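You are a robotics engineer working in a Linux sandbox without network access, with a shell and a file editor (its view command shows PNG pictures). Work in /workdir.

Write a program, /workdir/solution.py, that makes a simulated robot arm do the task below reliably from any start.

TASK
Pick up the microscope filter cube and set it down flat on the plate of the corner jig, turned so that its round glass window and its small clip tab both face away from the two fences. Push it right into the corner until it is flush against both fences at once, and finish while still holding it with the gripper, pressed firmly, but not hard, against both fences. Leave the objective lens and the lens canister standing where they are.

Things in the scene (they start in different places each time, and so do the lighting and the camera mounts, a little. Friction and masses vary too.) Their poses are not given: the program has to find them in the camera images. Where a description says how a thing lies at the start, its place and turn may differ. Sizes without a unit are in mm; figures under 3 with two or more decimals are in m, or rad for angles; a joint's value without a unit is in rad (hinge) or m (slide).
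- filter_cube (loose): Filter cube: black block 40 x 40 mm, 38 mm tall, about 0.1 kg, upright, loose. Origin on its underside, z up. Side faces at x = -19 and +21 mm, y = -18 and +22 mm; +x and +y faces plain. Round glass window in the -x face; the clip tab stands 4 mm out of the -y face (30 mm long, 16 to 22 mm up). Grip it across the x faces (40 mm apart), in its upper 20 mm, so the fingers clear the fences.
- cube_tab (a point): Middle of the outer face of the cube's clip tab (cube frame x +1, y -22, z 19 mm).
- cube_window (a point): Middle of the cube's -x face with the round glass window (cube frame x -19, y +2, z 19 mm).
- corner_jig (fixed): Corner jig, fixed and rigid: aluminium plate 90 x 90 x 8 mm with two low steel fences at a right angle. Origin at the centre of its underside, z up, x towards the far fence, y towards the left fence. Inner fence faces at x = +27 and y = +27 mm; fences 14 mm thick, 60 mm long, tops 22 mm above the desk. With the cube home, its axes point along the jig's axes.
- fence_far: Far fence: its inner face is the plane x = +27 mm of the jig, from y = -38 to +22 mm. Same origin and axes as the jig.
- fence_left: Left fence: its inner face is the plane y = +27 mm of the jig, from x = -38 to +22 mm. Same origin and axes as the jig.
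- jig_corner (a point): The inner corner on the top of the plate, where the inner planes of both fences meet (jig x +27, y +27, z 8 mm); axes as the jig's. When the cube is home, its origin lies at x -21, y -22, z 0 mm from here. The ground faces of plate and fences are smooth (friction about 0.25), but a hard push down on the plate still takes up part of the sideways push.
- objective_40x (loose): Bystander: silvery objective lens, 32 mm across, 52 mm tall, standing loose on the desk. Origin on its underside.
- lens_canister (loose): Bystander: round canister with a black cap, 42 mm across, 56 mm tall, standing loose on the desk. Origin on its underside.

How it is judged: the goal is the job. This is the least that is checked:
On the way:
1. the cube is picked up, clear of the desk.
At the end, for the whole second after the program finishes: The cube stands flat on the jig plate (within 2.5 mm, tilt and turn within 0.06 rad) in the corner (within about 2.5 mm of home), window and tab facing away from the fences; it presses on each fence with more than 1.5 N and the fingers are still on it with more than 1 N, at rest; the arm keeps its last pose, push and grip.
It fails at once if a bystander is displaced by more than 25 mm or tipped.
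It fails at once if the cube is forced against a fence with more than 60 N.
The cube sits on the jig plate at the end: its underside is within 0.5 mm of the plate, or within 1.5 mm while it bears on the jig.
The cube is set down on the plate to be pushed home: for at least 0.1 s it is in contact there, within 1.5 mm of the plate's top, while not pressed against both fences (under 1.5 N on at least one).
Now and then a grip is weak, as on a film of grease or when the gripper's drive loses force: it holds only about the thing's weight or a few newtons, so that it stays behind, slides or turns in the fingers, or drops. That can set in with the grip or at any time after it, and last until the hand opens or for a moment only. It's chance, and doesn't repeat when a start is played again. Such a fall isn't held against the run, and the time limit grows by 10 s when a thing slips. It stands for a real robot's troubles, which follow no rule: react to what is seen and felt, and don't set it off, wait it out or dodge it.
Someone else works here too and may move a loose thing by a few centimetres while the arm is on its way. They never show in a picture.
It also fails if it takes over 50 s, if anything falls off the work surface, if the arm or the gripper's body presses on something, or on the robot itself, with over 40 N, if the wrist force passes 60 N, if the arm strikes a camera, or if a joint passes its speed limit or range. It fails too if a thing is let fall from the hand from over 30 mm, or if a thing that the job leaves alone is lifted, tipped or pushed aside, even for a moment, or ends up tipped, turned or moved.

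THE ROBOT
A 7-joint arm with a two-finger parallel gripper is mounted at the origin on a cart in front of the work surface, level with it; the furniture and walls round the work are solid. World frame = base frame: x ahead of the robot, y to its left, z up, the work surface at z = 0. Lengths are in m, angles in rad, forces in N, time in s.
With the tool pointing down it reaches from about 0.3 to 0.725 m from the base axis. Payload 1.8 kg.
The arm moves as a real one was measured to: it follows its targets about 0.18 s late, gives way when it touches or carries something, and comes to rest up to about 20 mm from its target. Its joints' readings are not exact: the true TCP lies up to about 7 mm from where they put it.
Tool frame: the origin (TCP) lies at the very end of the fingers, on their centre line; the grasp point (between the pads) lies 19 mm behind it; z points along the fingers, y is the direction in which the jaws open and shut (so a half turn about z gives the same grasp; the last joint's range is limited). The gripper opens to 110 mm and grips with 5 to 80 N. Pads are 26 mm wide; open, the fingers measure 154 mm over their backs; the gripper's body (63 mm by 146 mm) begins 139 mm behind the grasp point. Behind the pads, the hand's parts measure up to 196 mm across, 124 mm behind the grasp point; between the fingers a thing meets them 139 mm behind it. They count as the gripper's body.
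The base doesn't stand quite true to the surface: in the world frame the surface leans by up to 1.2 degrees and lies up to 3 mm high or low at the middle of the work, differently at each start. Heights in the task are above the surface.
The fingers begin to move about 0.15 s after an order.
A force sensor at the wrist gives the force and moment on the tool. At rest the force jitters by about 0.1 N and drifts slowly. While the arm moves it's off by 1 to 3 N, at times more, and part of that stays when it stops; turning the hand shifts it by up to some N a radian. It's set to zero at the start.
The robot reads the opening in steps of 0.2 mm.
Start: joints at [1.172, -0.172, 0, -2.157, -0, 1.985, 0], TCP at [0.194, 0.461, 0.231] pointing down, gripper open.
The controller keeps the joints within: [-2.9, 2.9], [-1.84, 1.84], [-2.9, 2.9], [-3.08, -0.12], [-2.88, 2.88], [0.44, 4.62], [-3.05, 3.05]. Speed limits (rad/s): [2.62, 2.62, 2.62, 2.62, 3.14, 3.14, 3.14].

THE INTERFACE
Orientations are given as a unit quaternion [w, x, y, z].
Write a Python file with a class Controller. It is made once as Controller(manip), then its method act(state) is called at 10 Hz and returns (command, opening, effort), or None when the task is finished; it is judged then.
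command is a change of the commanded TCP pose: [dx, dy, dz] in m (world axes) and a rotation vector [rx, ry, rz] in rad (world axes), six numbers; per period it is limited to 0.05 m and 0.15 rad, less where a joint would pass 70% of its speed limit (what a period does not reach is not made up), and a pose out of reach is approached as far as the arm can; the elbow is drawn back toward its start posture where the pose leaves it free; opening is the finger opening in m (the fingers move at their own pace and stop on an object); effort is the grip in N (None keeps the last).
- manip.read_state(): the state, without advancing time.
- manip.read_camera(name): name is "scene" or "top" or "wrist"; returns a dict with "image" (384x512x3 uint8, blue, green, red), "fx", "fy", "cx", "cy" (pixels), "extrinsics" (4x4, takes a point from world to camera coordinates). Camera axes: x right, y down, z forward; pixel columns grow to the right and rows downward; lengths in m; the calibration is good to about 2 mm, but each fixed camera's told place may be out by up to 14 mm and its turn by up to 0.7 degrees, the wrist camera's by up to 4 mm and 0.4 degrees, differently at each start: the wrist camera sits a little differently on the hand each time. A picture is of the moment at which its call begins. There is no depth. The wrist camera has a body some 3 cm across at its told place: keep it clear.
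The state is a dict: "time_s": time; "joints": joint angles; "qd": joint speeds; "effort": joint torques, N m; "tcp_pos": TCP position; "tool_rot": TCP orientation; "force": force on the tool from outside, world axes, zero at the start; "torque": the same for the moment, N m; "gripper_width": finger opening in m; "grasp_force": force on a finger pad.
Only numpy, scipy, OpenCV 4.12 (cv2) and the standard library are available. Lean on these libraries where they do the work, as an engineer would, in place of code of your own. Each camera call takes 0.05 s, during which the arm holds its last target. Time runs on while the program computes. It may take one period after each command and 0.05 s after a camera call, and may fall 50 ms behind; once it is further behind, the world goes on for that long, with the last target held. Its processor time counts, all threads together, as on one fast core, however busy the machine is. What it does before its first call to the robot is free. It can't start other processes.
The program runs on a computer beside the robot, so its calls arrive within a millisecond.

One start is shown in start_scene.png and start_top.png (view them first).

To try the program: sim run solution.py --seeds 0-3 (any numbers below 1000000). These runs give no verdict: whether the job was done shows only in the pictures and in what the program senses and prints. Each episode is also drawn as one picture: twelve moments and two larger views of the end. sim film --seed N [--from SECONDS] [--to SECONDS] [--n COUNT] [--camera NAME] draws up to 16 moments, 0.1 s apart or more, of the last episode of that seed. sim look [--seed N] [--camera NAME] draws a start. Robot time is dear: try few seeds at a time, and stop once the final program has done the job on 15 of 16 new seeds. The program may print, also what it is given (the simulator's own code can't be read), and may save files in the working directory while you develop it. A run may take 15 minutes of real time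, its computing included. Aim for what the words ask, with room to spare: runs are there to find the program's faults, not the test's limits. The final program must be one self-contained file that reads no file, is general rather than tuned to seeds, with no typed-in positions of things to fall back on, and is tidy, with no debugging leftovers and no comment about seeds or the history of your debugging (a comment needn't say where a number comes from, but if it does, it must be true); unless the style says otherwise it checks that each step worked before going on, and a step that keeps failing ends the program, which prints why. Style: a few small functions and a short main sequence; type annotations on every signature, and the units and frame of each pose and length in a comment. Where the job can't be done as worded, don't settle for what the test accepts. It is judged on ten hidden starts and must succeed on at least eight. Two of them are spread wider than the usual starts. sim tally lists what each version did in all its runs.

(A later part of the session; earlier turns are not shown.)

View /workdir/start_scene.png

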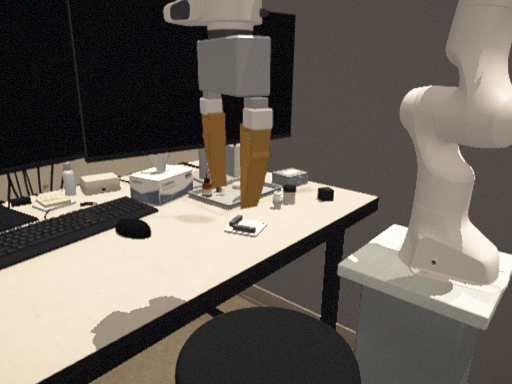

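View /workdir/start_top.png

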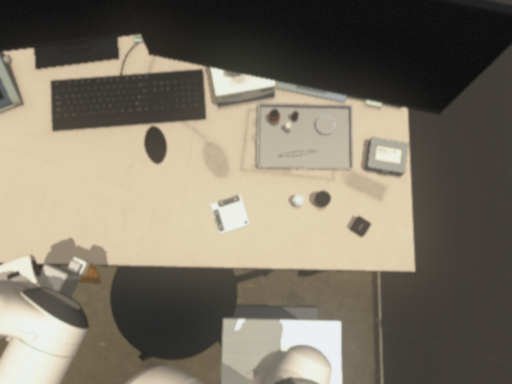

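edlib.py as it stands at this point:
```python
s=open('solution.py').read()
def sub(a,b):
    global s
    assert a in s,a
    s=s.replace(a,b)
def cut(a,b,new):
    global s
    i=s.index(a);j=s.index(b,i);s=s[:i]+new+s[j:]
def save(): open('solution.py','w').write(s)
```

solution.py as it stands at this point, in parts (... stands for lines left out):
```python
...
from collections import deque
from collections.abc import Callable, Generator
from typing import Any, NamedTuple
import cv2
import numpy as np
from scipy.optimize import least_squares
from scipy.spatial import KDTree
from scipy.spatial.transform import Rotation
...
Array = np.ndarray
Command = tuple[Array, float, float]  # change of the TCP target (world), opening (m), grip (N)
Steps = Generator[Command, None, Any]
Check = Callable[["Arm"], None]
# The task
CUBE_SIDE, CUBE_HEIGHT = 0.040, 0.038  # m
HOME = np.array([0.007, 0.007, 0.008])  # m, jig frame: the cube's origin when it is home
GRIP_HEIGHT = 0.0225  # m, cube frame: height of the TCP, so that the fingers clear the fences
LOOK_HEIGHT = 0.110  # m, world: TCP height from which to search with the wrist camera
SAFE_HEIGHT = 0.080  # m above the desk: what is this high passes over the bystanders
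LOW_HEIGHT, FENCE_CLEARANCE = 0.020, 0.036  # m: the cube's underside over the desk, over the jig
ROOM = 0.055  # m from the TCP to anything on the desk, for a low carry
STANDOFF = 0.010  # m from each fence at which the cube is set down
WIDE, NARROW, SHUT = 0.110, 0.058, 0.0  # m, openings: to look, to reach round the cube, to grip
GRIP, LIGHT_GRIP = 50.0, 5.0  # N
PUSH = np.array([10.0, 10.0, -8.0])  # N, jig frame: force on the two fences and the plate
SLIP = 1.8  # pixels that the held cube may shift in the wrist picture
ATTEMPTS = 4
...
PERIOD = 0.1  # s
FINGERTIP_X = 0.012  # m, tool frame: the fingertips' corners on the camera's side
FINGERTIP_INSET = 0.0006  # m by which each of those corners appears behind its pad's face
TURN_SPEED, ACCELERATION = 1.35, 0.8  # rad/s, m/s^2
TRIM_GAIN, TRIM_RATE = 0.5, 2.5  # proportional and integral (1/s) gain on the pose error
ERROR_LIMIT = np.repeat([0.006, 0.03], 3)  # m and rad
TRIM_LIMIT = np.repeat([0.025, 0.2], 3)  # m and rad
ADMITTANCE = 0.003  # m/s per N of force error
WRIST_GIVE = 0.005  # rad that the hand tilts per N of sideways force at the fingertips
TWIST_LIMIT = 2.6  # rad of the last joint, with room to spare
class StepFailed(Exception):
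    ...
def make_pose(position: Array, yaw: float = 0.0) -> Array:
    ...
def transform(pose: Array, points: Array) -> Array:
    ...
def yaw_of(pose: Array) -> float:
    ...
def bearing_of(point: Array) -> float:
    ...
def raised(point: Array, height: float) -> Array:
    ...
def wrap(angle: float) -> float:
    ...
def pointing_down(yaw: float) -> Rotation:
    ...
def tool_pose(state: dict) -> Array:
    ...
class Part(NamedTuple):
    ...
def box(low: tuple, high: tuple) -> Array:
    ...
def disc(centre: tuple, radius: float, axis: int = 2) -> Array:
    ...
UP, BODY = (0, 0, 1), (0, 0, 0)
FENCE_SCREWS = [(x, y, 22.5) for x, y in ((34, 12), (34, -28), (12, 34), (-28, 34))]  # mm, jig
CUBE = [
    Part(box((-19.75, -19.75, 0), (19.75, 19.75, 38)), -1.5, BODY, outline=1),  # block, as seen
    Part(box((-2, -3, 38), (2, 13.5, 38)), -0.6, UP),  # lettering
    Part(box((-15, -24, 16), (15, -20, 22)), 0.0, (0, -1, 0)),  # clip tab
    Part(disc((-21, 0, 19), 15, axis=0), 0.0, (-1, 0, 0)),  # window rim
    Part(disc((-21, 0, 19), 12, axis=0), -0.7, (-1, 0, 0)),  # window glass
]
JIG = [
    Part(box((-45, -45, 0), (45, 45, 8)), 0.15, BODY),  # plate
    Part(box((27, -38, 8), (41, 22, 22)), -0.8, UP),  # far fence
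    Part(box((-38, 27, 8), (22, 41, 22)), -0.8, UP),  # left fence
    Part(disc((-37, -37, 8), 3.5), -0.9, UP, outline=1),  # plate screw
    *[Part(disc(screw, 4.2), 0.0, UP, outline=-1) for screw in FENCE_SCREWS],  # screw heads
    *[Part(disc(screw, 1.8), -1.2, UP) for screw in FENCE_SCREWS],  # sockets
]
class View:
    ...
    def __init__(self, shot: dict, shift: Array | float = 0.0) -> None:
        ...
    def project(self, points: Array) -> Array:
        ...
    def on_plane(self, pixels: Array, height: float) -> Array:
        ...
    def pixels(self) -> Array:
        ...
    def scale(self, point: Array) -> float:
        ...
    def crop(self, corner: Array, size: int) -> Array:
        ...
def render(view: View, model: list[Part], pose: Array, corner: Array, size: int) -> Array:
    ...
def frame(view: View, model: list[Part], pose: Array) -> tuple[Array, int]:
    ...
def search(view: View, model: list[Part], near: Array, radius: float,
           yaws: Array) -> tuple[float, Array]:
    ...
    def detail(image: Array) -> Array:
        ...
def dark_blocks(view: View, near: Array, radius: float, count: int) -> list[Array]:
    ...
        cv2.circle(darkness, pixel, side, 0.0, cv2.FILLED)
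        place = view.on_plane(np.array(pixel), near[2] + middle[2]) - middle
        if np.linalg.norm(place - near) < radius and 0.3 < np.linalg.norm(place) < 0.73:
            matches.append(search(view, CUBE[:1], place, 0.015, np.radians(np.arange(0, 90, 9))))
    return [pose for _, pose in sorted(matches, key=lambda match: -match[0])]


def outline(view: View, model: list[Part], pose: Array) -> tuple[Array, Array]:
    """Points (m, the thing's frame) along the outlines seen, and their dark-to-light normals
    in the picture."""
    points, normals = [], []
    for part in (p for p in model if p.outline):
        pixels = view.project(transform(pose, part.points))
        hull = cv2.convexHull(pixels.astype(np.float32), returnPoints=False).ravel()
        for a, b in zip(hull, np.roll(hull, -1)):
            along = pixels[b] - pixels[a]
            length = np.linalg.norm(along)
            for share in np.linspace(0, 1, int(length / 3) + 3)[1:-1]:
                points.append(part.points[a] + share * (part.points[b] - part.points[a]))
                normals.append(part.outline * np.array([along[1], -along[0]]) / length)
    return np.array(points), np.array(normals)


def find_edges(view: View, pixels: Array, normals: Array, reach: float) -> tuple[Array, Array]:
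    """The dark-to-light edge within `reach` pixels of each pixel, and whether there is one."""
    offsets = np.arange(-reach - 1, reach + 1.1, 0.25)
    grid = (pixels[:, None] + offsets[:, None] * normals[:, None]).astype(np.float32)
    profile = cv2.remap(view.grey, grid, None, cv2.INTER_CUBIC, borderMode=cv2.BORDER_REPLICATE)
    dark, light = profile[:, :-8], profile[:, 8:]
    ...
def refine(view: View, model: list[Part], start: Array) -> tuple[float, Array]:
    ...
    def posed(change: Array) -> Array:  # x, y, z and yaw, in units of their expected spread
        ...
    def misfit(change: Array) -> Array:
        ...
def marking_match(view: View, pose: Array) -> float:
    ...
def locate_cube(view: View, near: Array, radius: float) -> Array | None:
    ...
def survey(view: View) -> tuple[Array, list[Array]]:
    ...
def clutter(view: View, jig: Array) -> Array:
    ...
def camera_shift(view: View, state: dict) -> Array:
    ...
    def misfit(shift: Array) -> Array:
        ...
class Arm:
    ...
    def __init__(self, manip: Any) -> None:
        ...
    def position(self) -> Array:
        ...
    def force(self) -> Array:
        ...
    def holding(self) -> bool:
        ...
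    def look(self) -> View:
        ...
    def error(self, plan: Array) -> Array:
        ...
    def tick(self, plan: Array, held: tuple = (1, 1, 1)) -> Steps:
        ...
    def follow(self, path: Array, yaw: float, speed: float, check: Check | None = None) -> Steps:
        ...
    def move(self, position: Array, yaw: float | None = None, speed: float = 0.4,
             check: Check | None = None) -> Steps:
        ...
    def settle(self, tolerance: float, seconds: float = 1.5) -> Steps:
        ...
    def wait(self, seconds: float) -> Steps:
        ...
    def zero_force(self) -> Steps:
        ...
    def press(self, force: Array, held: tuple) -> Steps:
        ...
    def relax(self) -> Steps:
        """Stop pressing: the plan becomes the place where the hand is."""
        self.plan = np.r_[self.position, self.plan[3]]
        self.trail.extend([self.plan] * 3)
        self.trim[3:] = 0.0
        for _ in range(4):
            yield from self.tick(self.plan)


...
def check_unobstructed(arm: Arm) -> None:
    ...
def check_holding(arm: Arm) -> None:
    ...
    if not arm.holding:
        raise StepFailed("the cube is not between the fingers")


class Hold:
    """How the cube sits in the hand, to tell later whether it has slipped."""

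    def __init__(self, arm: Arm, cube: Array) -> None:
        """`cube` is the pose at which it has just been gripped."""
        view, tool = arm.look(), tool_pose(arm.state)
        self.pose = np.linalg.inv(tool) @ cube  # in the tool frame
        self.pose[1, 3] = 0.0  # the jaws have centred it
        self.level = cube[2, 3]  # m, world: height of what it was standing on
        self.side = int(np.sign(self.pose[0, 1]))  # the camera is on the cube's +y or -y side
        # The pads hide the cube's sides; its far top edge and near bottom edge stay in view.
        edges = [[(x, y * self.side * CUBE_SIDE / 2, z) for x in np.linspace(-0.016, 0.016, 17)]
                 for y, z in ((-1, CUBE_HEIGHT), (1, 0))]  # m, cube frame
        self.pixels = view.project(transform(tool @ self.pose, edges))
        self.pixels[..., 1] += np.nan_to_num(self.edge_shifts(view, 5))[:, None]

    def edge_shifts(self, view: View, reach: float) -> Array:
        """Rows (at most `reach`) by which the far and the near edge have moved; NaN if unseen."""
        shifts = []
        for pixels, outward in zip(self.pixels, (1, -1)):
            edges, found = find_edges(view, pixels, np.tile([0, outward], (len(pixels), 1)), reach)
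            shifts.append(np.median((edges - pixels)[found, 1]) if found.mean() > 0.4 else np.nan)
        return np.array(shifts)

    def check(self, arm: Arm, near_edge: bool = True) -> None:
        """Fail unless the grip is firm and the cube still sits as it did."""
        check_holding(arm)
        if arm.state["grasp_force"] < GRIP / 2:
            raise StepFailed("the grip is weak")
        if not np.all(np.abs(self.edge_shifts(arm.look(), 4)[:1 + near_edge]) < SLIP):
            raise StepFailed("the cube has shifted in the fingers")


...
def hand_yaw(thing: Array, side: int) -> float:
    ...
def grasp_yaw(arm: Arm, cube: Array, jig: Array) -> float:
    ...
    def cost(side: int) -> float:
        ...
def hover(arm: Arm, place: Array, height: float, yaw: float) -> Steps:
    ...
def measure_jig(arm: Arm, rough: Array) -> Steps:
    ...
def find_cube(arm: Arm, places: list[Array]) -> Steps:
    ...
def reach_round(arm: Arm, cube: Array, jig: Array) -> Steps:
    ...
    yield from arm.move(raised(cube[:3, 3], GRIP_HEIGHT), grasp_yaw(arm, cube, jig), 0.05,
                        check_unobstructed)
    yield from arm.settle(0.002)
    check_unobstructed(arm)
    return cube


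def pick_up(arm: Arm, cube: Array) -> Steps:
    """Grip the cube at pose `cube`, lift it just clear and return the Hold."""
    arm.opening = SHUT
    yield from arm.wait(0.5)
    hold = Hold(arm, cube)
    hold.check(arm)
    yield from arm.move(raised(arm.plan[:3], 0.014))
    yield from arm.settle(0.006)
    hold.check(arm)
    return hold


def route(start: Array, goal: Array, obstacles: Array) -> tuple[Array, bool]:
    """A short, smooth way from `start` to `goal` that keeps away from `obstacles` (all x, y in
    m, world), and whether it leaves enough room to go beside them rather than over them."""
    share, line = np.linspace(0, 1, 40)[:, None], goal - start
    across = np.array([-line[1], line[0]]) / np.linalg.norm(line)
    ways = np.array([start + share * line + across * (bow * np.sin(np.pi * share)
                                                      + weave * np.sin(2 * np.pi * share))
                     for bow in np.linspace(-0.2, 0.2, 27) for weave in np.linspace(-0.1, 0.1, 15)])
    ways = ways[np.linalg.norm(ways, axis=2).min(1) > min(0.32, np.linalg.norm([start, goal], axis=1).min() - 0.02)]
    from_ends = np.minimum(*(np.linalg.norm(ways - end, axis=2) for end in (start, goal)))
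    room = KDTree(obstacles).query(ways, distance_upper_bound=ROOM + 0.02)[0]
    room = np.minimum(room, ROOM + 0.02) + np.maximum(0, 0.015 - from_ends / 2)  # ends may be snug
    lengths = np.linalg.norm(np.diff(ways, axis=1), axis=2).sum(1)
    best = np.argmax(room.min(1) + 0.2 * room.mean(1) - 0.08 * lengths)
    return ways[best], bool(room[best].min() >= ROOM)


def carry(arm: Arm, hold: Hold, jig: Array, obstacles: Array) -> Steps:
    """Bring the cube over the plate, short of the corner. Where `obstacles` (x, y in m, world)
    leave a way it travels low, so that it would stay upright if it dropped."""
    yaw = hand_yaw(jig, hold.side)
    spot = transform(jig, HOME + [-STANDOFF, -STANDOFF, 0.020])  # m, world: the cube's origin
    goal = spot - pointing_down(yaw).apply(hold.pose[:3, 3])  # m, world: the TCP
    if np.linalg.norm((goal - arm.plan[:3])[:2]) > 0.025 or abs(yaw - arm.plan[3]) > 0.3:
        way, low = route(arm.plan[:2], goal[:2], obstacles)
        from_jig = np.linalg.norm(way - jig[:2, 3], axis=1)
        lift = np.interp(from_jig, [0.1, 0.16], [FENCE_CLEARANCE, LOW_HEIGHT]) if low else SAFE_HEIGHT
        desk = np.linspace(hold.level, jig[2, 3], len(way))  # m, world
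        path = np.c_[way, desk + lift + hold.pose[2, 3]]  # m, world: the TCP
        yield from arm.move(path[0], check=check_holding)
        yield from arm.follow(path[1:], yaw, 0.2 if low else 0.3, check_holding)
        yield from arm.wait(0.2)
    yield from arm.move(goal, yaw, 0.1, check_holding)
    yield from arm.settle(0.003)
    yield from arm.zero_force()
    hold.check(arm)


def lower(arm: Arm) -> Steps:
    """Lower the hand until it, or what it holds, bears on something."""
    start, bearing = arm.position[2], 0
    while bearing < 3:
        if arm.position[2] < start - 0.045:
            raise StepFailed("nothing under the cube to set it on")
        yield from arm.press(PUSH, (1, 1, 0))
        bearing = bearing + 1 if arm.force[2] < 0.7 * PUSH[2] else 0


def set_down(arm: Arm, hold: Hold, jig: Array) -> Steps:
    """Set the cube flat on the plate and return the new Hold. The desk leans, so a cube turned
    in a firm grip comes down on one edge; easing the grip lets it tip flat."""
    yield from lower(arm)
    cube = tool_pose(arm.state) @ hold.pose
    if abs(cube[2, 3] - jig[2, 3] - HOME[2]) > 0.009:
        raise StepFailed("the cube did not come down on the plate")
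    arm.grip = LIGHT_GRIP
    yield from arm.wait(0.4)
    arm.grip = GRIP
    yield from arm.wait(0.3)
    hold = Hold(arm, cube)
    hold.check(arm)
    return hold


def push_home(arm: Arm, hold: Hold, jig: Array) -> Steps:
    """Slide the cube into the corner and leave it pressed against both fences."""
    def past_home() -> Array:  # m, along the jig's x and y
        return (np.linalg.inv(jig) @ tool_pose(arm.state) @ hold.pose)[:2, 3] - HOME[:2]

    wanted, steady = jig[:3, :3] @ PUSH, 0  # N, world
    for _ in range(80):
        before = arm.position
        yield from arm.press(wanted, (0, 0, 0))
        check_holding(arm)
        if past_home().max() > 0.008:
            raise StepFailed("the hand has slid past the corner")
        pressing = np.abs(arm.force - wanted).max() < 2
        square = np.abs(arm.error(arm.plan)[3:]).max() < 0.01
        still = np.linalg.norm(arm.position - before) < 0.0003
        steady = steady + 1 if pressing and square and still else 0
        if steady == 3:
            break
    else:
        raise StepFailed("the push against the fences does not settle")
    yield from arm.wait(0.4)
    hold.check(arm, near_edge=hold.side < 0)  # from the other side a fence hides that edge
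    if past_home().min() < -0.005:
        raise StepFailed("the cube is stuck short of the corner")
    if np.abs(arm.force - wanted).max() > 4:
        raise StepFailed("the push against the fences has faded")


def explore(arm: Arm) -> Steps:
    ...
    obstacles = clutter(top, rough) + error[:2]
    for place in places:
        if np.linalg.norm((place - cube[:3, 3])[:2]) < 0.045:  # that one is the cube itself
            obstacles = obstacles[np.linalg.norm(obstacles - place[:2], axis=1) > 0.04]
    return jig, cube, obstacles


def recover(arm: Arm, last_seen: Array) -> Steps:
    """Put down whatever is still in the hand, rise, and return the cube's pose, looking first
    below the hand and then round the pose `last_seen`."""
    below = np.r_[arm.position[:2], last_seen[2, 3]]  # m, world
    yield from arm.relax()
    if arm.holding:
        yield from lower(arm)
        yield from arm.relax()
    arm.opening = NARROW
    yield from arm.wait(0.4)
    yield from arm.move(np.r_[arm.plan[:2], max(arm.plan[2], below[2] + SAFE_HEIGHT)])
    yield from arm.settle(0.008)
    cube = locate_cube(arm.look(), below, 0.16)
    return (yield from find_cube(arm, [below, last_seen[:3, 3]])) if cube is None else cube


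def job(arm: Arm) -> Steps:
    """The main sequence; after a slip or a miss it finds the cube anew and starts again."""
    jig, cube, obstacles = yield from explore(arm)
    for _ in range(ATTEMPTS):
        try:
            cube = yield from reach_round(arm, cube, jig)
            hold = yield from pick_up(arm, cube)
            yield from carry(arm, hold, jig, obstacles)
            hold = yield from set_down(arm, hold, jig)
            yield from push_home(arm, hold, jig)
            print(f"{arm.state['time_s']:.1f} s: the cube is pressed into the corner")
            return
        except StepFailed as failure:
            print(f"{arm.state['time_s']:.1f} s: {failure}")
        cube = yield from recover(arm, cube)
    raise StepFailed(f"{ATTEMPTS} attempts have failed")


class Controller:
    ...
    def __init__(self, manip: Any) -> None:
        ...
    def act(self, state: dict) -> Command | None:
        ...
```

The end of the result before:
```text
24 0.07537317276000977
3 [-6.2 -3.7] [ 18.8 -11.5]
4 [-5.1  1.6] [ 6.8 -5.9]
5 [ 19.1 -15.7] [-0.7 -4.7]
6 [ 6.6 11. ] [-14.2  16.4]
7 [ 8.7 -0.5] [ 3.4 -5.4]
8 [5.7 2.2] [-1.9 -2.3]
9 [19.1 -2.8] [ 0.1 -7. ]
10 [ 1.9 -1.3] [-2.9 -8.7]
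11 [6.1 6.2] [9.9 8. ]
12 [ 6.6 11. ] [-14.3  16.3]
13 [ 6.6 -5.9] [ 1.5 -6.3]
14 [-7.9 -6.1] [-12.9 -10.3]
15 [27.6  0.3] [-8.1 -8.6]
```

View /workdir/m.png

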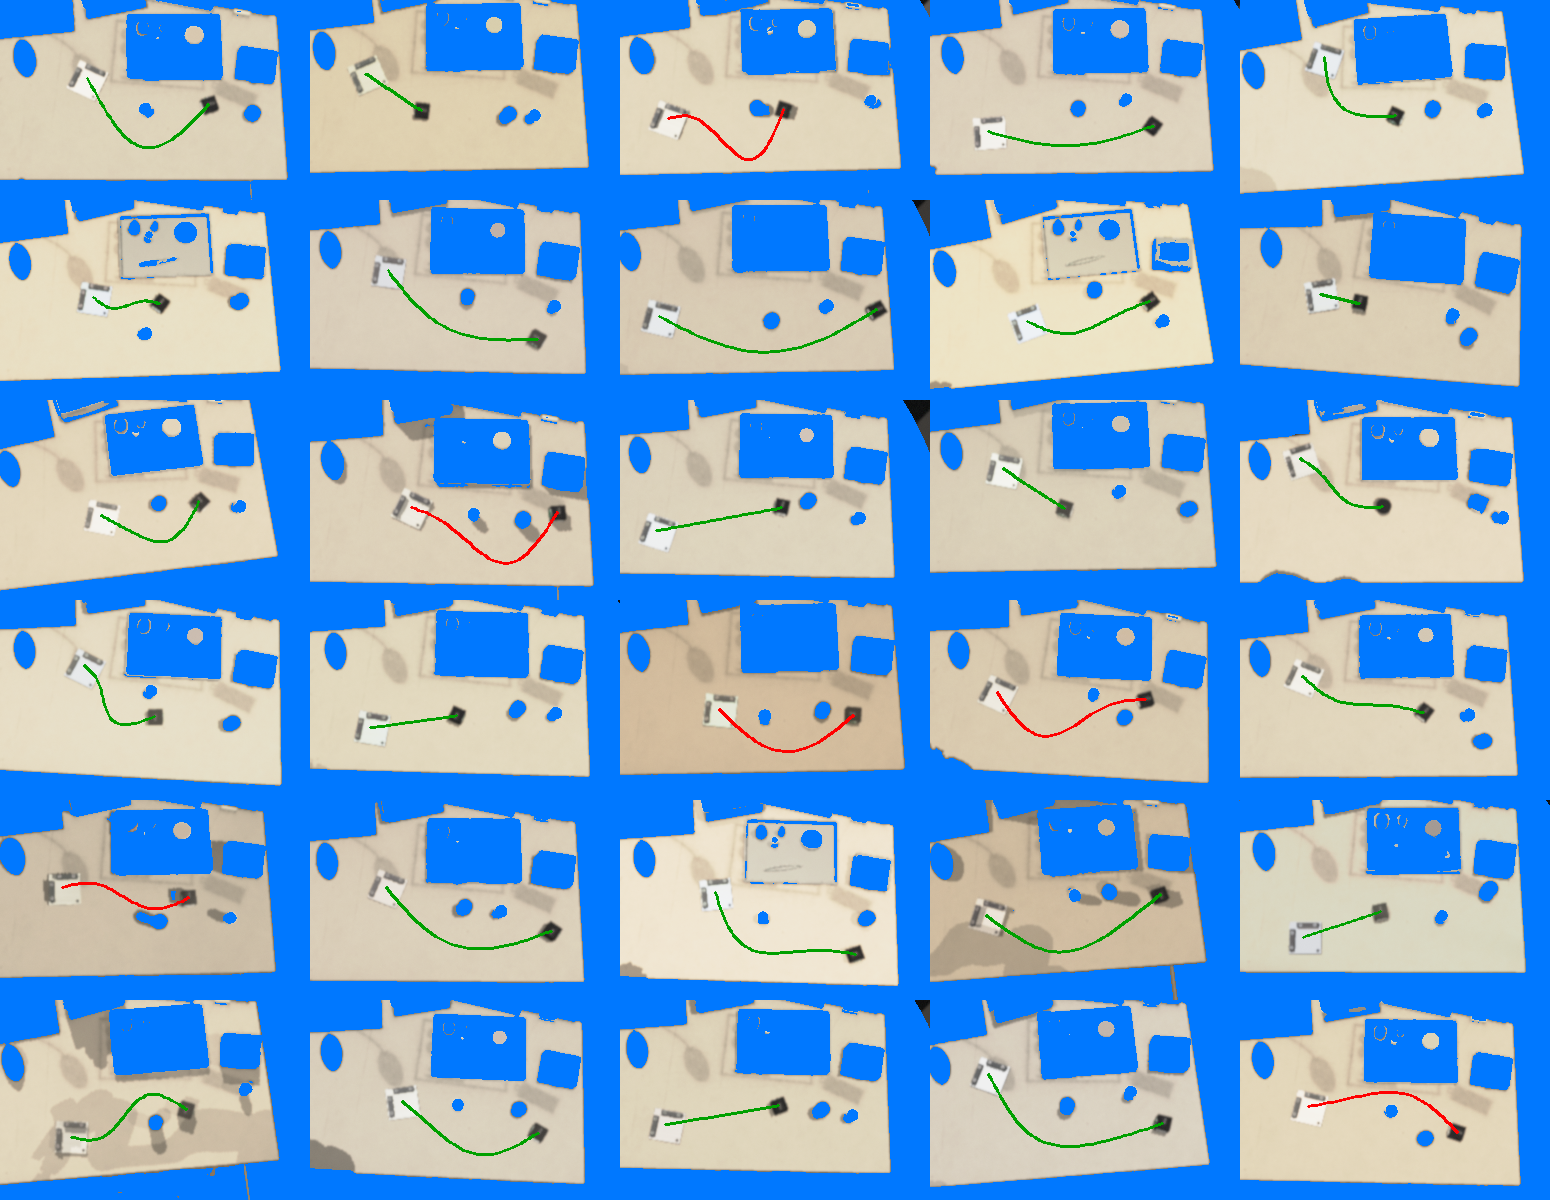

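```bash
cd /workdir; cat > ed.py <<'E'
from edlib import *
sub("ROOM = 0.055","ROOM = 0.058")
cut("def route(","def carry(",'''def route(start: Array, goal: Array, obstacles: Array) -> tuple[Array, bool]:
    """A short, smooth way from `start` to `goal` that keeps away from `obstacles` (all x, y in
    m, world), and whether it leaves room to go beside them rather than over them."""
    share, line = np.linspace(0, 1, 40)[:, None], goal - start
    across = np.array([-line[1], line[0]]) / np.linalg.norm(line)
    bow, weave = across * np.sin(np.pi * share), across * np.sin(2 * np.pi * share)
    ways = np.array([start + share * line + a * bow + b * weave
                     for a in np.linspace(-0.2, 0.2, 27) for b in np.linspace(-0.1, 0.1, 15)])
    ample = ROOM + 0.02  # m
    room = np.minimum(KDTree(obstacles).query(ways, distance_upper_bound=ample)[0], ample)
    room = np.minimum(room, ROOM + np.linalg.norm(ways, axis=2) - 0.31)  # stay off the arm's base
    from_ends = np.minimum(*(np.linalg.norm(ways - end, axis=2) for end in (start, goal)))
    room += np.maximum(0, 0.015 - from_ends / 2)  # the ends may be snug
    lengths = np.linalg.norm(np.diff(ways, axis=1), axis=2).sum(1)
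    best = np.argmax(room.min(1) + 0.2 * room.mean(1) - 0.08 * lengths)
    return ways[best], bool(room[best].min() >= ROOM)


''')
sub('''        lift = np.interp(from_jig, [0.1, 0.16], [FENCE_CLEARANCE, LOW_HEIGHT]) if low else SAFE_HEIGHT
''','''        lift = np.interp(from_jig, [0.1, 0.16], [FENCE_CLEARANCE, LOW_HEIGHT])  # m
''')
sub("desk + lift + hold.pose[2, 3]]","desk + (lift if low else SAFE_HEIGHT) + hold.pose[2, 3]]")
save()
E
python3 ed.py; awk 'length>100' solution.py
cat >> chk.txt <<'E'
_route=route
def route(a,b,o):
    w,l=_route(a,b,o); EV.append(('route=',(w,l,o),None)); print('low' if l else 'high'); return w,l
E
cat chk.txt > f1.txt; cat >> f1.txt <<'E'
N=[0,0]
_carry=carry
def carry(arm,*a):
    N[0]+=1
    for i,c in enumerate(_carry(arm,*a)):
        yield (c[0],0.046,c[2]) if N[0]==1 and 13<=i<16 else c
_ph=push_home
def push_home(arm,hold,jig):
    yield from _ph(arm,hold,jig); N[1]+=1
    if N[1]==1 and arm.state['time_s']<32: raise StepFailed('injected')
TMAX=48.5
E
python3 mkdev.py f1.txt && sim run dev.py --seeds 12-14
```

```text
        path = np.c_[way, desk + (lift if low else SAFE_HEIGHT) + hold.pose[2, 3]]  # m, world: the TCP
seed 12: ran (50.92 s, 0.07 s of it while the program computed)
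  peaks (forces smoothed over 0.04 s; joint_speed as a share of its limit): {'wrist_N': 16.58, 'joint_speed': 0.41}
  printed:
    low
    12.2 s: the cube is not between the fingers
    low
    28.2 s: injected
    34.8 s: the grip is weak
    45.3 s: the cube has shifted in the fingers
    d/r018_881.pkl measur:1.9 find_c:4.0 reach_:8.7 pick_u:10.2 carry:12.2 recove:13.9 reach_:18.1 pick_u:19.6 carry:22.9 set_do:25.4 push_h:28.2 recove:30.8 reach_:34.3 pick_u:34.8 recove:40.2 reach_:43.8 pick_u:45.3
    [[-0.6, 0.7], [-0.0, -0.1], [0.0, -0.0], [-0.4, 0.6], [-0.0, -0.0], [0.0, -0.0], [-0.1, 0.1], [-0.6, 1.2], [0.0, -0.0], [0.0, 3.8], [-1.0, 4.8], [-1.5, 3.0], [-0.0, 0.1], [-0.1, -2.8]]
seed 13: ran (50.94 s, 0.14 s of it while the program computed)
  peaks (forces smoothed over 0.04 s; joint_speed as a share of its limit): {'wrist_N': 13.91, 'joint_speed': 0.41}; upsets: ['filter_cube was moved 32 mm at 1.6 s']
  printed:
    low
    12.4 s: the cube is not between the fingers
    low
    28.7 s: injected
    37.1 s: the cube has shifted in the fingers
    45.9 s: the cube has shifted in the fingers
    d/r017_23.pkl measur:2.4 find_c:4.1 reach_:8.9 pick_u:10.4 carry:12.4 find_c:15.1 recove:15.1 reach_:19.2 pick_u:20.7 carry:23.2 set_do:26.1 push_h:28.7 recove:32.2 reach_:35.6 pick_u:37.1 recove:41.1 reach_:44.3 pick_u:45.9
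    [[-1.3, 0.3], [0.0, -0.0], [0.0, -0.1], [-0.8, 0.3], [0.0, 0.0], [0.0, -0.0], [0.0, 0.1], [-1.3, 0.2], [0.0, -0.1], [0.2, 3.8], [-1.1, 4.7], [0.0, 0.5], [-0.0, -3.7], [-1.2, 4.7], [0.0, 0.2], [0.1, -3.7]]
seed 14: ran (23.49 s, 0.24 s of it while the program computed)
  peaks (forces smoothed over 0.04 s; joint_speed as a share of its limit): {'wrist_N': 6.2, 'joint_speed': 0.41}
  printed:
    high
    14.7 s: the cube is not between the fingers
    [[-0.6, 0.8], [0.0, -0.0], [-0.0, -0.0]]
    Giving up: no upright cube in sight
    d/r016_830.pkl measur:2.4 find_c:6.0 reach_:11.3 pick_u:12.8 carry:14.7 find_c:21.0 recove:21.0
seed 12 drawn, picture: /workdir/pics/film_26_12.png
seed 13 drawn, picture: /workdir/pics/film_26_13.png
seed 14 drawn, picture: /workdir/pics/film_26_14.png
3 run
```

```bash
cd /workdir; python3 an.py log 18 33.3 40.3 | cut -c1-170 | awk 'NR<22||NR%3==0'; python3 an.py 0 18 17 | cut -c1-120
```

View /workdir/m.png

```text
33.32 [414.3 311.3  51. ] [-0.4 -0.1 18.1] [ 4. -3.  1.] trim [  1.   2.   1.  19. -13.   6.] F [-0.  -0.2  0. ] [-3. -1.  3.] 58.1 0.0
33.42 [413.3 310.7  45.4] [-1.3 -0.7 13.6] [ 4. -2.  1.] trim [  1.   2.  -0.  18. -12.   6.] F [ 0.8 -0.  -0.9] [-3.  2.  1.] 58.1 0.0
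33.52 [412.7 310.4  39. ] [-2.  -1.   7.1] [ 3. -0.  1.] trim [  2.   3.  -1.  17. -12.   6.] F [ 0.2 -0.1  1. ] [-5.  0.  1.] 58.1 0.0
33.62 [412.4 310.3  33.2] [-2.2 -1.1  1.4] [1. 2. 1.] trim [  2.   3.  -1.  17. -13.   6.] F [0.  0.  1.3] [-3. -2.  0.] 58.1 0.0
33.72 [412.2 310.1  29.4] [-2.4 -1.3 -2.4] [0. 4. 1.] trim [  3.   3.  -0.  17. -14.   5.] F [ 0.  -0.5  0.8] [-3. -1. -0.] 58.1 0.0
33.82 [412.2 310.   28.3] [-2.4 -1.4 -3.6] [-0.  4.  1.] trim [  4.   4.   1.  17. -14.   5.] F [-0.6  0.2  0.5] [-3. -0.  1.] 58.1 0.0
33.92 [412.6 310.3  28.4] [-2.1 -1.1 -3.4] [0. 3. 1.] trim [  4.   4.   1.  17. -15.   5.] F [-0.5  0.1 -0.1] [-3. -1.  1.] 58.1 0.0
34.02 [413.  310.7  28.8] [-1.6 -0.7 -3.1] [1. 2. 1.] trim [  5.   4.   2.  16. -16.   5.] F [-0.3  0.4  0.1] [-2.  0.  3.] 58.1 0.0
34.12 [413.8 311.3  29.4] [-0.9 -0.1 -2.4] [2. 1. 1.] trim [  5.   4.   3.  16. -16.   5.] F [-0.8 -0.4  0.3] [-3. -1.  2.] 58.1 0.0
34.22 [414.5 312.   30. ] [-0.1  0.5 -1.8] [ 3. -1.  1.] trim [  5.   4.   3.  15. -16.   4.] F [-0.2  0.1 -0.1] [-3. -1.  2.] 58.1 0.0
34.32 [415.  312.3  30.4] [ 0.4  0.9 -1.4] [ 4. -1.  1.] trim [  5.   4.   3.  15. -16.   4.] F [ 0.2  0.  -0.1] [-3. -3.  2.] 58.1 0.0
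34.42 [415.2 312.4  30.5] [ 0.6  1.  -1.3] [ 4. -2.  1.] trim [  5.   4.   3.  15. -16.   4.] F [0.2 0.2 0.2] [-2. -2.  1.] 58.1 0.0
34.52 [415.2 312.3  30.5] [ 0.6  0.9 -1.3] [ 4. -2.  1.] trim [  5.   4.   3.  15. -16.   4.] F [0.  0.2 0.2] [-3. -2.  3.] 48.8 0.0
34.62 [415.1 312.5  30.6] [ 0.5  1.1 -1.2] [ 4. -2.  1.] trim [  5.   4.   3.  15. -16.   4.] F [ 3.3  1.2 -1.9] [-20. 133.   8.] 37.6 50.0
34.72 [415.1 312.6  30.6] [ 0.5  1.1 -1.2] [ 4. -2.  1.] trim [  5.   4.   3.  15. -16.   4.] F [ 1.2  1.6 -0.3] [-52.  54.   6.] 36.8 37.4
34.82 [415.  312.7  30.6] [0. 0. 0.] [ 4. -2.  1.] trim [ 5.  4.  3. -1.  0. -0.] F [0.1 0.5 0.2] [-13.  15.   2.] 39.4 4.9
34.97 [415.  312.7  30.6] [-0.  0.  0.] [ 4. -2.  1.] trim [ 5.  4.  3. -2.  1. -1.] F [0.2 0.5 0.1] [-8. 14.  4.] 39.4 4.6
35.07 [415.2 313.2  30.9] [0.2 0.5 0.3] [ 4. -2.  2.] trim [ 5.  4.  3. -3.  1. -1.] F [0.5 0.2 0.7] [-10.  28.   2.] 39.4 4.6
35.17 [415.6 314.5  31.4] [0.6 1.8 0.8] [ 5. -3.  3.] trim [ 5.  3.  3. -4.  2. -2.] F [0.5 0.4 0.4] [-8. 21.  4.] 39.4 4.6
35.27 [415.8 315.3  31.6] [0.8 2.7 3.6] [ 5. -3.  4.] trim [ 4.  3.  3. -5.  3. -3.] F [0.6 0.8 0.3] [-7. 20.  2.] 39.4 4.6
35.37 [415.9 315.4  31.6] [0.8 2.7 5.9] [ 4. -2.  4.] trim [ 4.  2.  3. -7.  3. -4.] F [ 0.9  0.2 -0.2] [ 5. 30.  2.] 39.4 4.6
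35.67 [415.1 313.7  28.8] [0.1 1.  9.8] [1. 2. 3.] trim [ 4.  1.  3. -9.  3. -7.] F [ 0.5 -0.1 -0.6] [ 8. -1.  3.] 39.6 4.6
35.97 [413.4 310.3  22.9] [-1.6 -2.4 11. ] [-6. 11. -0.] trim [ 5.  2.  3. -6. -3. -7.] F [-0.5 -0.1  0.1] [ -4. -18.   3.] 39.6 4.7
36.27 [411.9 311.9  17.4] [-3.2 -0.8 11.6] [-7. 13.  4.] trim [  7.   3.   3.   0. -13.  -8.] F [ 1.5 -0.8 -1.9] [11. 62. -1.] 39.8 5.1
36.57 [410.9 315.2  12.6] [-4.1  2.6 11.6] [-6. 11.  8.] trim [ 10.   2.   3.   5. -21. -14.] F [ 4.3 -0.7 -3.4] [ 38. 157.  -1.] 39.8 6.3
36.87 [410.6 315.9  10.5] [-4.4  3.2 12.1] [-4.  9.  5.] trim [ 13.  -1.   3.   8. -28. -18.] F [ 7.  -2.  -5.6] [ 69. 234.  -4.] 39.8 9.1
37.17 [410.1 315.7   9.1] [0. 0. 0.] [-2.  6.  4.] trim [15. -2.  3.  1. -2. -1.] F [ 8.8 -3.2 -7.3] [ 95. 291.  -3.] 39.8 11.2
37.47 [409.7 316.2   9. ] [-0.4  0.4 -0. ] [-2.  7.  4.] trim [15. -2.  3.  2. -6. -4.] F [ 7.5 -1.2 -4.9] [ 49. 246.  -2.] 39.8 8.9
37.77 [407.3 316.8   8.8] [-2.8  1.1 -0.2] [-2. 12.  2.] trim [15. -2.  3.  2. -6. -4.] F [ 17.5  -5.1 -12. ] [187. 565.  -6.] 48.2 11.3
38.07 [401.7 318.7   9.5] [ -8.4   3.  -12.1] [-5. 21.  6.] trim [ 18.  -4.   3.   4. -17.  -7.] F [11.5 -1.8 -6. ] [ 60. 377. -12.] 57.9 6.7
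38.37 [403.4 319.1  13.2] [ -6.7   3.4 -50.7] [-2. 17.  5.] trim [ 23.  -6.   5.   7. -32. -12.] F [ 8.9 -3.5  0.4] [ 64. 297.  -7.] 57.9 4.1
38.67 [431.8 315.3  58.3] [ 21.7  -0.4 -31. ] [ 14. -27. -13.] trim [ 20.  -8.   9.  -0. -24.  -8.] F [ 0.1 -0.2 -1.4] [ -9. -13.   0.] 58.1 0.0
38.97 [430.2 311.1  97.5] [20.1 -4.7  8.2] [  4. -17. -15.] trim [16. -5.  6. -6. -7.  5.] F [ 0.   0.3 -1.4] [-7.  3.  1.] 58.1 0.0
39.27 [424.8 313.2  92.5] [14.7 -2.5  3.1] [-3. -7. -4.] trim [11. -2.  3. -6.  1. 11.] F [-0.3  0.5 -0.3] [-1.  2.  1.] 58.1 0.0
39.57 [422.  314.3  89. ] [11.9 -1.4 -0.3] [-6. -1.  1.] trim [ 7. -1.  3. -2.  2. 11.] F [ 0.1 -0.1  0.4] [-3.  1.  1.] 58.1 0.0
39.87 [420.7 315.4  88.7] [10.5 -0.3 -0.7] [-7. -1.  4.] trim [ 2. -1.  3.  3.  3.  9.] F [-0.4 -0.   0.2] [ 1. -0. -0.] 58.1 0.0
40.17 [417.2 315.2  86.8] [ 6.1  1.2 -1.9] [-8.  4.  3.] trim [-2. -0.  4.  9.  1.  5.] F [-0.2 -0.1  0.5] [-0. -1.  0.] 58.1 0.0
18 t=1.9 share 0.88 px 1.4 [407.1 304.9  -0.7] -0.299 in hand [ 43.4   8.3 105.2] [-0. -0.]
18 t=4.0 share 0.77 px 2.3 [484.2 -49.2   6.6] 1.368 in hand [ 42.5   4.4 102.6] [-0. -0.]
18 t=5.4 share 1.00 px 2.1 [484.5 -48.9   4.7] 1.366 in hand [-0.2 -4.6 78.1] [-0.  0.]
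18 t=6.9 share 1.00 px 2.2 [484.1 -48.3   4.2] 1.369 in hand [-2.1 -0.7 47.2] [-0. -0.]
18 t=13.9 share 0.69 px 1.5 [432.8  97.    1.1] 0.304 in hand [-38.2  30.9  89.4] [ 0. -0.]
18 t=14.9 share 0.99 px 0.9 [433.3  96.7   2.2] 0.316 in hand [ 4.2  0.3 77.6] [-0.  0.]
18 t=16.3 share 1.00 px 0.8 [432.8  97.4   1.8] 0.319 in hand [-3.9 -0.2 47.5] [ 0. -0.]
18 t=30.8 share 0.75 px 1.8 [415.  311.2   9.3] 1.268 in hand [-3.6 -2.4 79.4] [ 0. -0.]
18 t=31.2 share 0.77 px 0.9 [415.1 311.3   9.7] 1.267 in hand [-0.6 -0.7 76.4] [ 0. -0.]
18 t=32.7 share 0.73 px 0.9 [414.7 311.4   9.1] 1.267 in hand [ 0.2  0.  45.8] [-0.  0.]
18 t=40.2 share 0.78 px 1.5 [413.8 308.9   6.9] 1.272 in hand [-6.3 -1.2 80. ] [-0.  0.]
18 t=40.6 share 0.74 px 1.1 [413.9 309.4   8. ] 1.273 in hand [-1.3  4.1 80.5] [-0.  0.]
18 t=42.1 share 0.70 px 1.7 [413.4 309.5   7.7] 1.279 in hand [-1.4 -2.5 47.5] [ 0. -0.]
17 t=2.4 share 0.90 px 2.3 [574.6 217.    1.1] -0.225 in hand [ 24.4   4.8 106.5] [ 0. -0.]
17 t=4.1 share 1.00 px 2.3 [442.8  18.1   3.2] 1.21 in hand [ 22.   26.2 108.4] [ 0. -0.]
17 t=5.3 share 0.99 px 2.0 [442.1  18.7   1.6] 1.214 in hand [ 2.2 -0.9 79.5] [-0.  0.]
17 t=7.3 share 0.99 px 2.2 [441.5  19.2   1.3] 1.214 in hand [-0.7 -3.4 48.1] [ 0. -0.]
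17 t=14.0 share 0.61 px 1.5 [516.6 162.6  -1.2] 1.28 in hand [-35.8 -29.7  84.5] [-0. -0.]
17 t=14.0 share 0.30 px 2.7 [606.6 128.3   0.4] 0.155 in hand [-48.9  65.7  83.4] [ 0. -0.]
17 t=14.0 share 0.23 px 25.1 [652.   93.2   2.2] 0.789 in hand [-72.7 117.9  81.9] [ 0. -0.]
17 t=14.0 share 0.21 px 17.1 [450.6 143.2   2.1] 0.437 in hand [-69.7 -89.6  80.9] [ 0. -0.]
17 t=15.1 share 1.00 px 1.2 [517.8 163.1   2.5] 1.282 in hand [  6.9 -28.  113.3] [-0. -0.]
17 t=16.0 share 1.00 px 1.6 [516.7 163.2   1.6] 1.284 in hand [-0.6  4.2 78.1] [-0.  0.]
17 t=17.4 share 0.98 px 1.8 [516.  163.6   1.2] 1.282 in hand [-1.8 -1.3 46.8] [ 0. -0.]
17 t=32.2 share 0.80 px 4.3 [582.6 223.8  10.9] 1.339 in hand [-0.6 -2.2 77.8] [ 0. -0.]
17 t=32.9 share 0.79 px 3.5 [582.6 223.7  11. ] 1.341 in hand [-0.7 -0.3 76.1] [ 0. -0.]
17 t=34.0 share 0.78 px 3.2 [582.  223.9  10.5] 1.342 in hand [-0.4  0.1 46.5] [-0.  0.]
17 t=41.1 share 0.81 px 3.1 [582.8 223.6  10.7] 1.34 in hand [-2.2 -1.7 88. ] [ 0. -0.]
17 t=41.3 share 0.79 px 3.8 [582.8 223.7  11.3] 1.34 in hand [-0.6  0.6 82.1] [-0.  0.]
17 t=42.7 share 0.79 px 3.8 [582.  223.7  10.1] 1.341 in hand [-0.7 -0.7 46.6] [-0.  0.]
```

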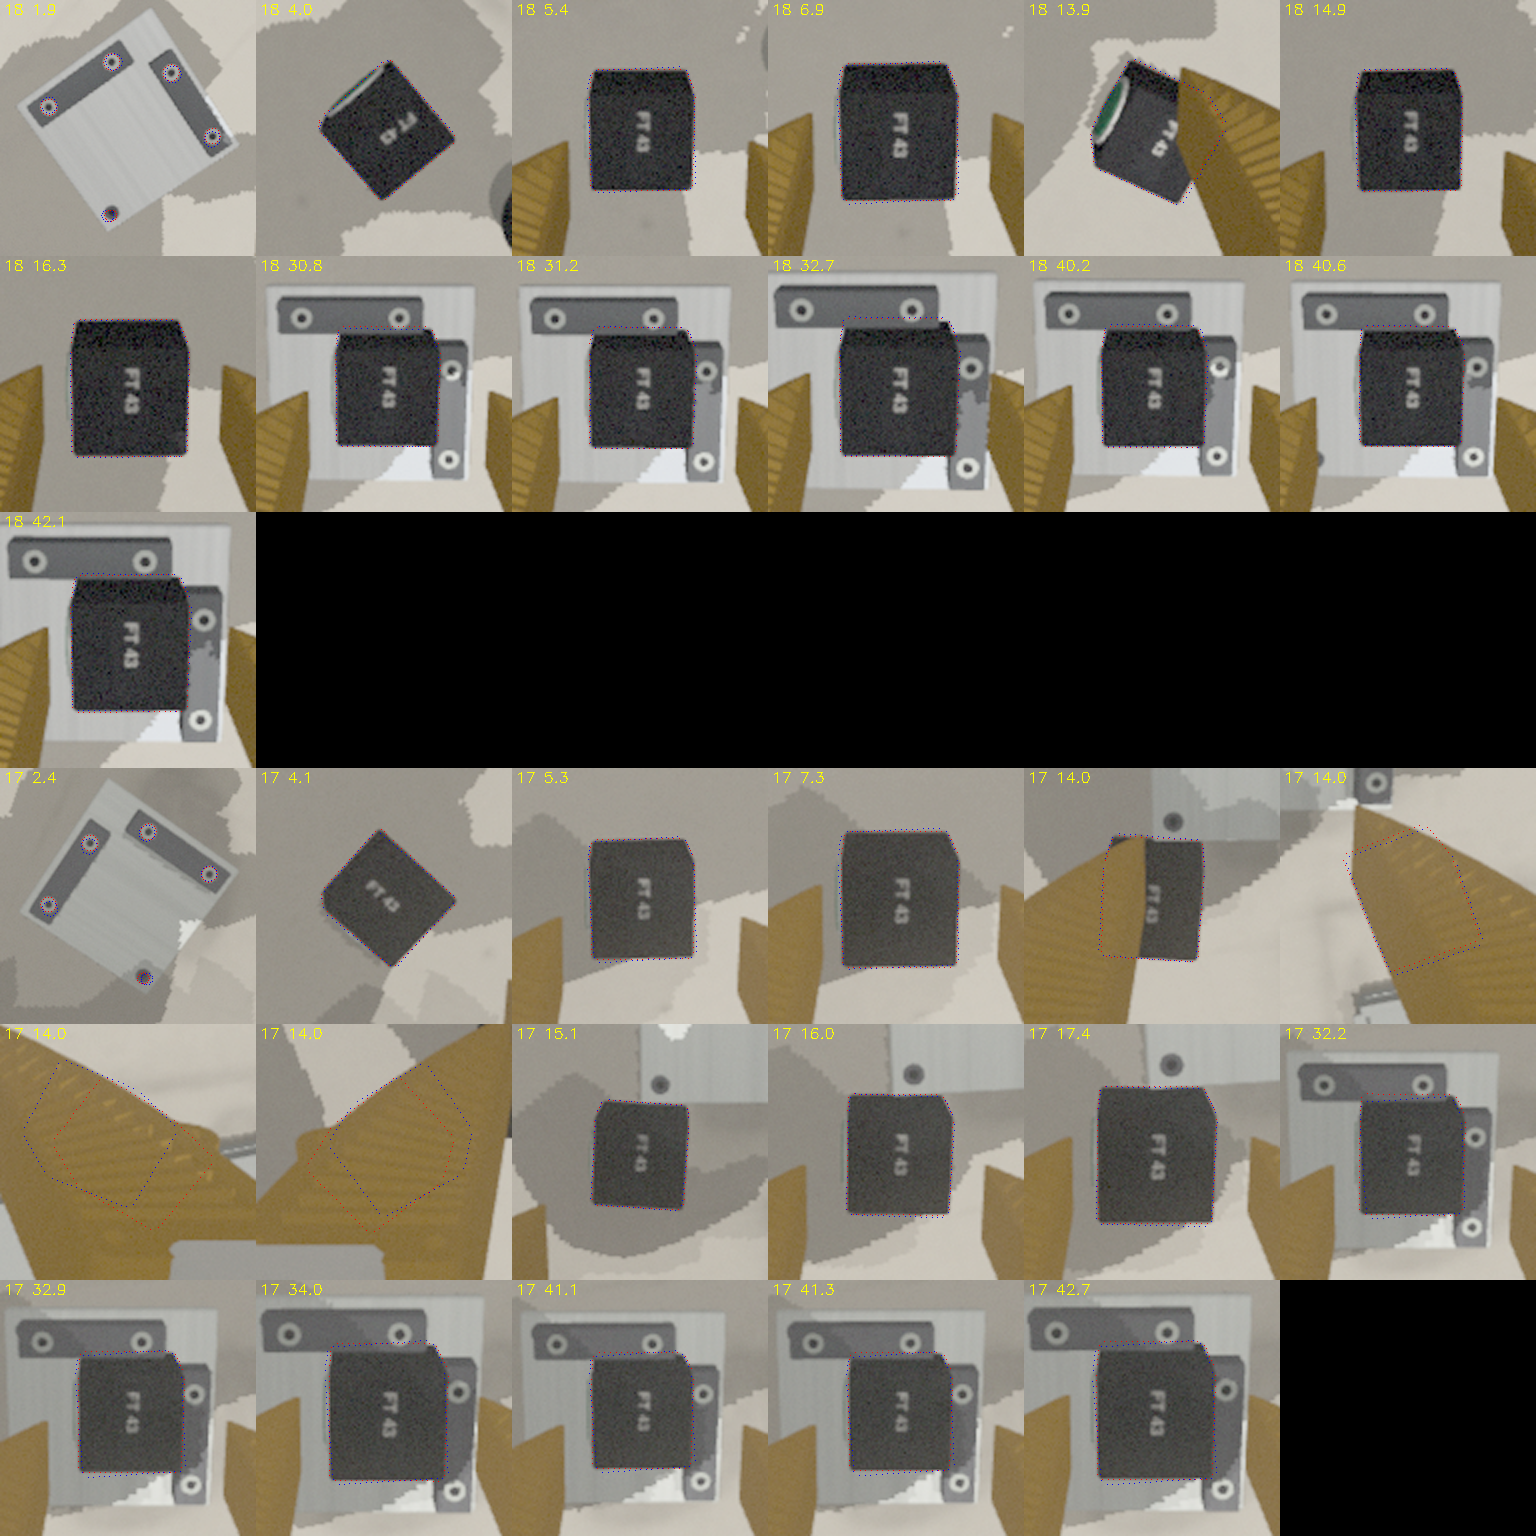

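```bash
cd /workdir; cat > ed.py <<'E'
from edlib import *
sub("        self.trim[3:] = 0.0\n","")
# Hold
sub('''    def __init__(self, arm: Arm, cube: Array) -> None:
        """`cube` is the pose at which it has just been gripped."""''','''    def __init__(self, arm: Arm, cube: Array, jig: Array) -> None:
        """`cube` is the pose at which it has just been gripped, `jig` the jig's pose."""''')
sub("        self.level = cube[2, 3]","        self.jig, self.edge_count = jig, 2\n        self.level = cube[2, 3]")
sub('''    def edge_shifts(''','''    def past_home(self, arm: Arm) -> Array:
        """Where the held cube is (m, along the jig's axes), measured from its home."""
        return (np.linalg.inv(self.jig) @ tool_pose(arm.state) @ self.pose)[:3, 3] - HOME

    def edge_shifts(''')
sub("def check(self, arm: Arm, near_edge: bool = True)","def check(self, arm: Arm)")
sub("        if not np.all(np.abs(self.edge_shifts(arm.look(), 4)[:1 + near_edge]) < SLIP):","""        if self.side > 0 and np.all(np.abs(self.past_home(arm)) < [0.04, 0.007, 0.014]):
            self.edge_count = 1  # the left fence hides the near edge
        if not np.all(np.abs(self.edge_shifts(arm.look(), 4)[:self.edge_count]) < SLIP):""")
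sub("def pick_up(arm: Arm, cube: Array)","def pick_up(arm: Arm, cube: Array, jig: Array)")
sub("pick_up(arm, cube)","pick_up(arm, cube, jig)")
sub("Hold(arm, cube)","Hold(arm, cube, jig)")
# route
sub("tuple[Array, bool]","tuple[Array, Array]")
sub("and whether it leaves room to go beside them rather than over them.","and those of its points where there is no room to pass beside them.")
sub("bool(room[best].min() >= ROOM)","ways[best][room[best] < ROOM]")
cut("        way, low = route","        yield from arm.wait(0.2)",'''        way, tight = route(arm.plan[:2], goal[:2], obstacles)
        from_jig = np.linalg.norm(way - jig[:2, 3], axis=1)
        from_tight = np.linalg.norm(way[:, None] - tight, axis=2).min(1, initial=1.0)
        lift = np.maximum(np.interp(from_jig, [0.1, 0.16], [FENCE_CLEARANCE, LOW_HEIGHT]),
                          np.interp(from_tight, [0.02, 0.09], [SAFE_HEIGHT, LOW_HEIGHT]))  # m
        desk = np.linspace(hold.level, jig[2, 3], len(way))  # m, world
        path = np.c_[way, desk + lift + hold.pose[2, 3]]  # m, world: the TCP
        yield from arm.move(path[0], check=check_holding)
        yield from arm.follow(path[1:], yaw, 0.2, check_holding)
''')
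sub("""Where `obstacles` (x, y in m, world)
    leave a way it travels low, so""","""Wherever `obstacles` (x, y in m,
    world) allow, it travels low, so""")
cut("def lower(","    arm.grip = LIGHT_GRIP",'''def set_down(arm: Arm, hold: Hold, jig: Array) -> Steps:
    """Set the cube flat on the plate and return the new Hold. The desk leans, so a cube turned
    in a firm grip comes down on one edge; easing the grip lets it tip flat."""
    bearing = 0
    while bearing < 3:
        yield from arm.press(PUSH, (1, 1, 0))
        bearing = bearing + 1 if arm.force[2] < 0.7 * PUSH[2] else 0
        if hold.past_home(arm)[2] < -0.006:
            raise StepFailed("the fingers slide down the cube")
    if hold.past_home(arm)[2] > 0.009:
        raise StepFailed("the cube has come down on something other than the plate")
    cube = tool_pose(arm.state) @ hold.pose
''')
cut("    def past_home() ->","    wanted, steady","")
sub("past_home().max()","hold.past_home(arm)[:2].max()")
sub("past_home().min()","hold.past_home(arm)[:2].min()")
sub("hold.check(arm, near_edge=hold.side < 0)  # from the other side a fence hides that edge","hold.check(arm)")
sub('''        if hold.past_home(arm)[:2].max() > 0.008:
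            raise StepFailed("the hand has slid past the corner")''','''        if np.max(hold.past_home(arm) * [1, 1, -1]) > 0.007:
            raise StepFailed("the fingers slide on the cube")''')
sub("def recover(arm: Arm, last_seen: Array)","def recover(arm: Arm, last_seen: Array, jig: Array)")
sub("recover(arm, cube)","recover(arm, cube, jig)")
sub('''    yield from arm.relax()
    if arm.holding:
        yield from lower(arm)
        yield from arm.relax()
''','''    if np.linalg.norm(below[:2] - jig[:2, 3]) < 0.04:
        below[2] = jig[2, 3] + HOME[2]
    yield from arm.relax()
    if arm.holding and arm.plan[2] > below[2] + GRIP_HEIGHT + 0.004:
        yield from arm.move(np.r_[arm.plan[:2], below[2] + GRIP_HEIGHT + 0.002], speed=0.05)
        yield from arm.settle(0.004)
''')
save()
E
python3 ed.py; awk 'length>100' solution.py
sed -i "s/print('low' if l else 'high')/print('tight',len(l))/" chk.txt
cat chk.txt > f2.txt; cat >> f2.txt <<'E'
N=[0,0]
_ph=push_home
def push_home(arm,hold,jig):
    yield from _ph(arm,hold,jig); N[1]+=1
    if N[1]==1: raise StepFailed('injected')
TMAX=48.5
E
python3 mkdev.py f2.txt && sim run dev.py --seeds 13-14;  sim run dev.py --seeds 2
```

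```text
seed 13: ran (36.25 s)
  peaks (forces smoothed over 0.04 s; joint_speed as a share of its limit): {'wrist_N': 14.59, 'joint_speed': 0.41}; upsets: ['filter_cube was moved 32 mm at 1.5 s']
  printed:
    tight 0
    18.9 s: injected
    32.9 s: the cube is pressed into the corner
    [[-1.2, 0.3], [0.0, -0.0], [0.0, -0.0], [0.0, 0.2], [-1.5, 0.1], [-0.0, -0.0], [0.2, 3.8], [-0.8, 4.8], [0.0, 0.5], [0.1, -3.3], [-0.0, -3.7], [-0.8, 0.9], [-0.0, 0.0], [0.3, 3.8]]
    F [ 8.5  8.5 -9.1] cube [6.3 8.8 9.3] held [-0.7  0.  21.1] shift [ 2.9 -0.2 -3.1] q7 1.17
    d/r019_23.pkl measur:2.4 find_c:4.0 reach_:8.8 pick_u:10.3 carry:13.6 set_do:16.2 push_h:18.9 recove:20.9 reach_:24.4 pick_u:25.9 carry:27.3 set_do:30.1 push_h:32.9
seed 14: ran (43.11 s, 0.31 s of it while the program computed)
  peaks (forces smoothed over 0.04 s; joint_speed as a share of its limit): {'wrist_N': 15.05, 'joint_speed': 0.41}
  printed:
    tight 2
    25.7 s: injected
    39.7 s: the cube is pressed into the corner
    [[-1.1, 0.2], [0.0, -0.0], [-1.6, -0.1], [-1.7, -0.4], [-2.8, 0.9], [0.0, -0.0], [0.4, 3.8], [-0.7, 4.9], [-0.0, 0.6], [0.0, -3.1], [0.0, -3.4], [-1.0, 1.4], [-0.0, 0.0], [0.4, 2.4]]
    F [ 8.9  8.7 -8.9] cube [6.9 9.7 8.3] held [-0.1  0.  21.4] shift [ 1.3  1.5 -2.5] q7 1.51
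    d/r020_830.pkl measur:2.4 find_c:6.2 reach_:11.5 pick_u:12.8 carry:19.7 set_do:22.1 push_h:25.7 recove:27.6 reach_:30.9 pick_u:32.4 carry:33.9 set_do:36.9 push_h:39.7
seed 13 drawn, picture: /workdir/pics/film_28_13.png
seed 14 drawn, picture: /workdir/pics/film_28_14.png
2 run
seed 2: ran (39.35 s, 0.1 s of it while the program computed)
  peaks (forces smoothed over 0.04 s; joint_speed as a share of its limit): {'wrist_N': 14.7, 'joint_speed': 0.39}; upsets: ['filter_cube was moved 19 mm at 3.3 s']
  printed:
    tight 15
    21.8 s: injected
    36.0 s: the cube is pressed into the corner
    [[-0.8, 0.6], [-0.0, -0.0], [-0.0, 0.0], [-0.3, -0.3], [-1.4, 1.0], [-0.0, 0.0], [0.3, -0.1], [-1.8, 0.0], [-0.0, -0.0], [-0.1, 0.0], [-0.1, -0.0], [-1.8, 0.5], [0.0, -0.0], [0.0, -0.5]]
    F [ 8.9  8.8 -8.8] cube [5.7 8.9 9.6] held [ 1.5  0.  21. ] shift [1.2 2.1 0.1] q7 2.54
    d/r021_646.pkl measur:2.4 find_c:4.3 reach_:9.4 pick_u:10.9 carry:16.4 set_do:18.9 push_h:21.8 recove:23.6 reach_:27.1 pick_u:28.6 carry:29.9 set_do:32.8 push_h:36.0
seed 2 drawn, picture: /workdir/pics/film_29_2.png
1 run
```

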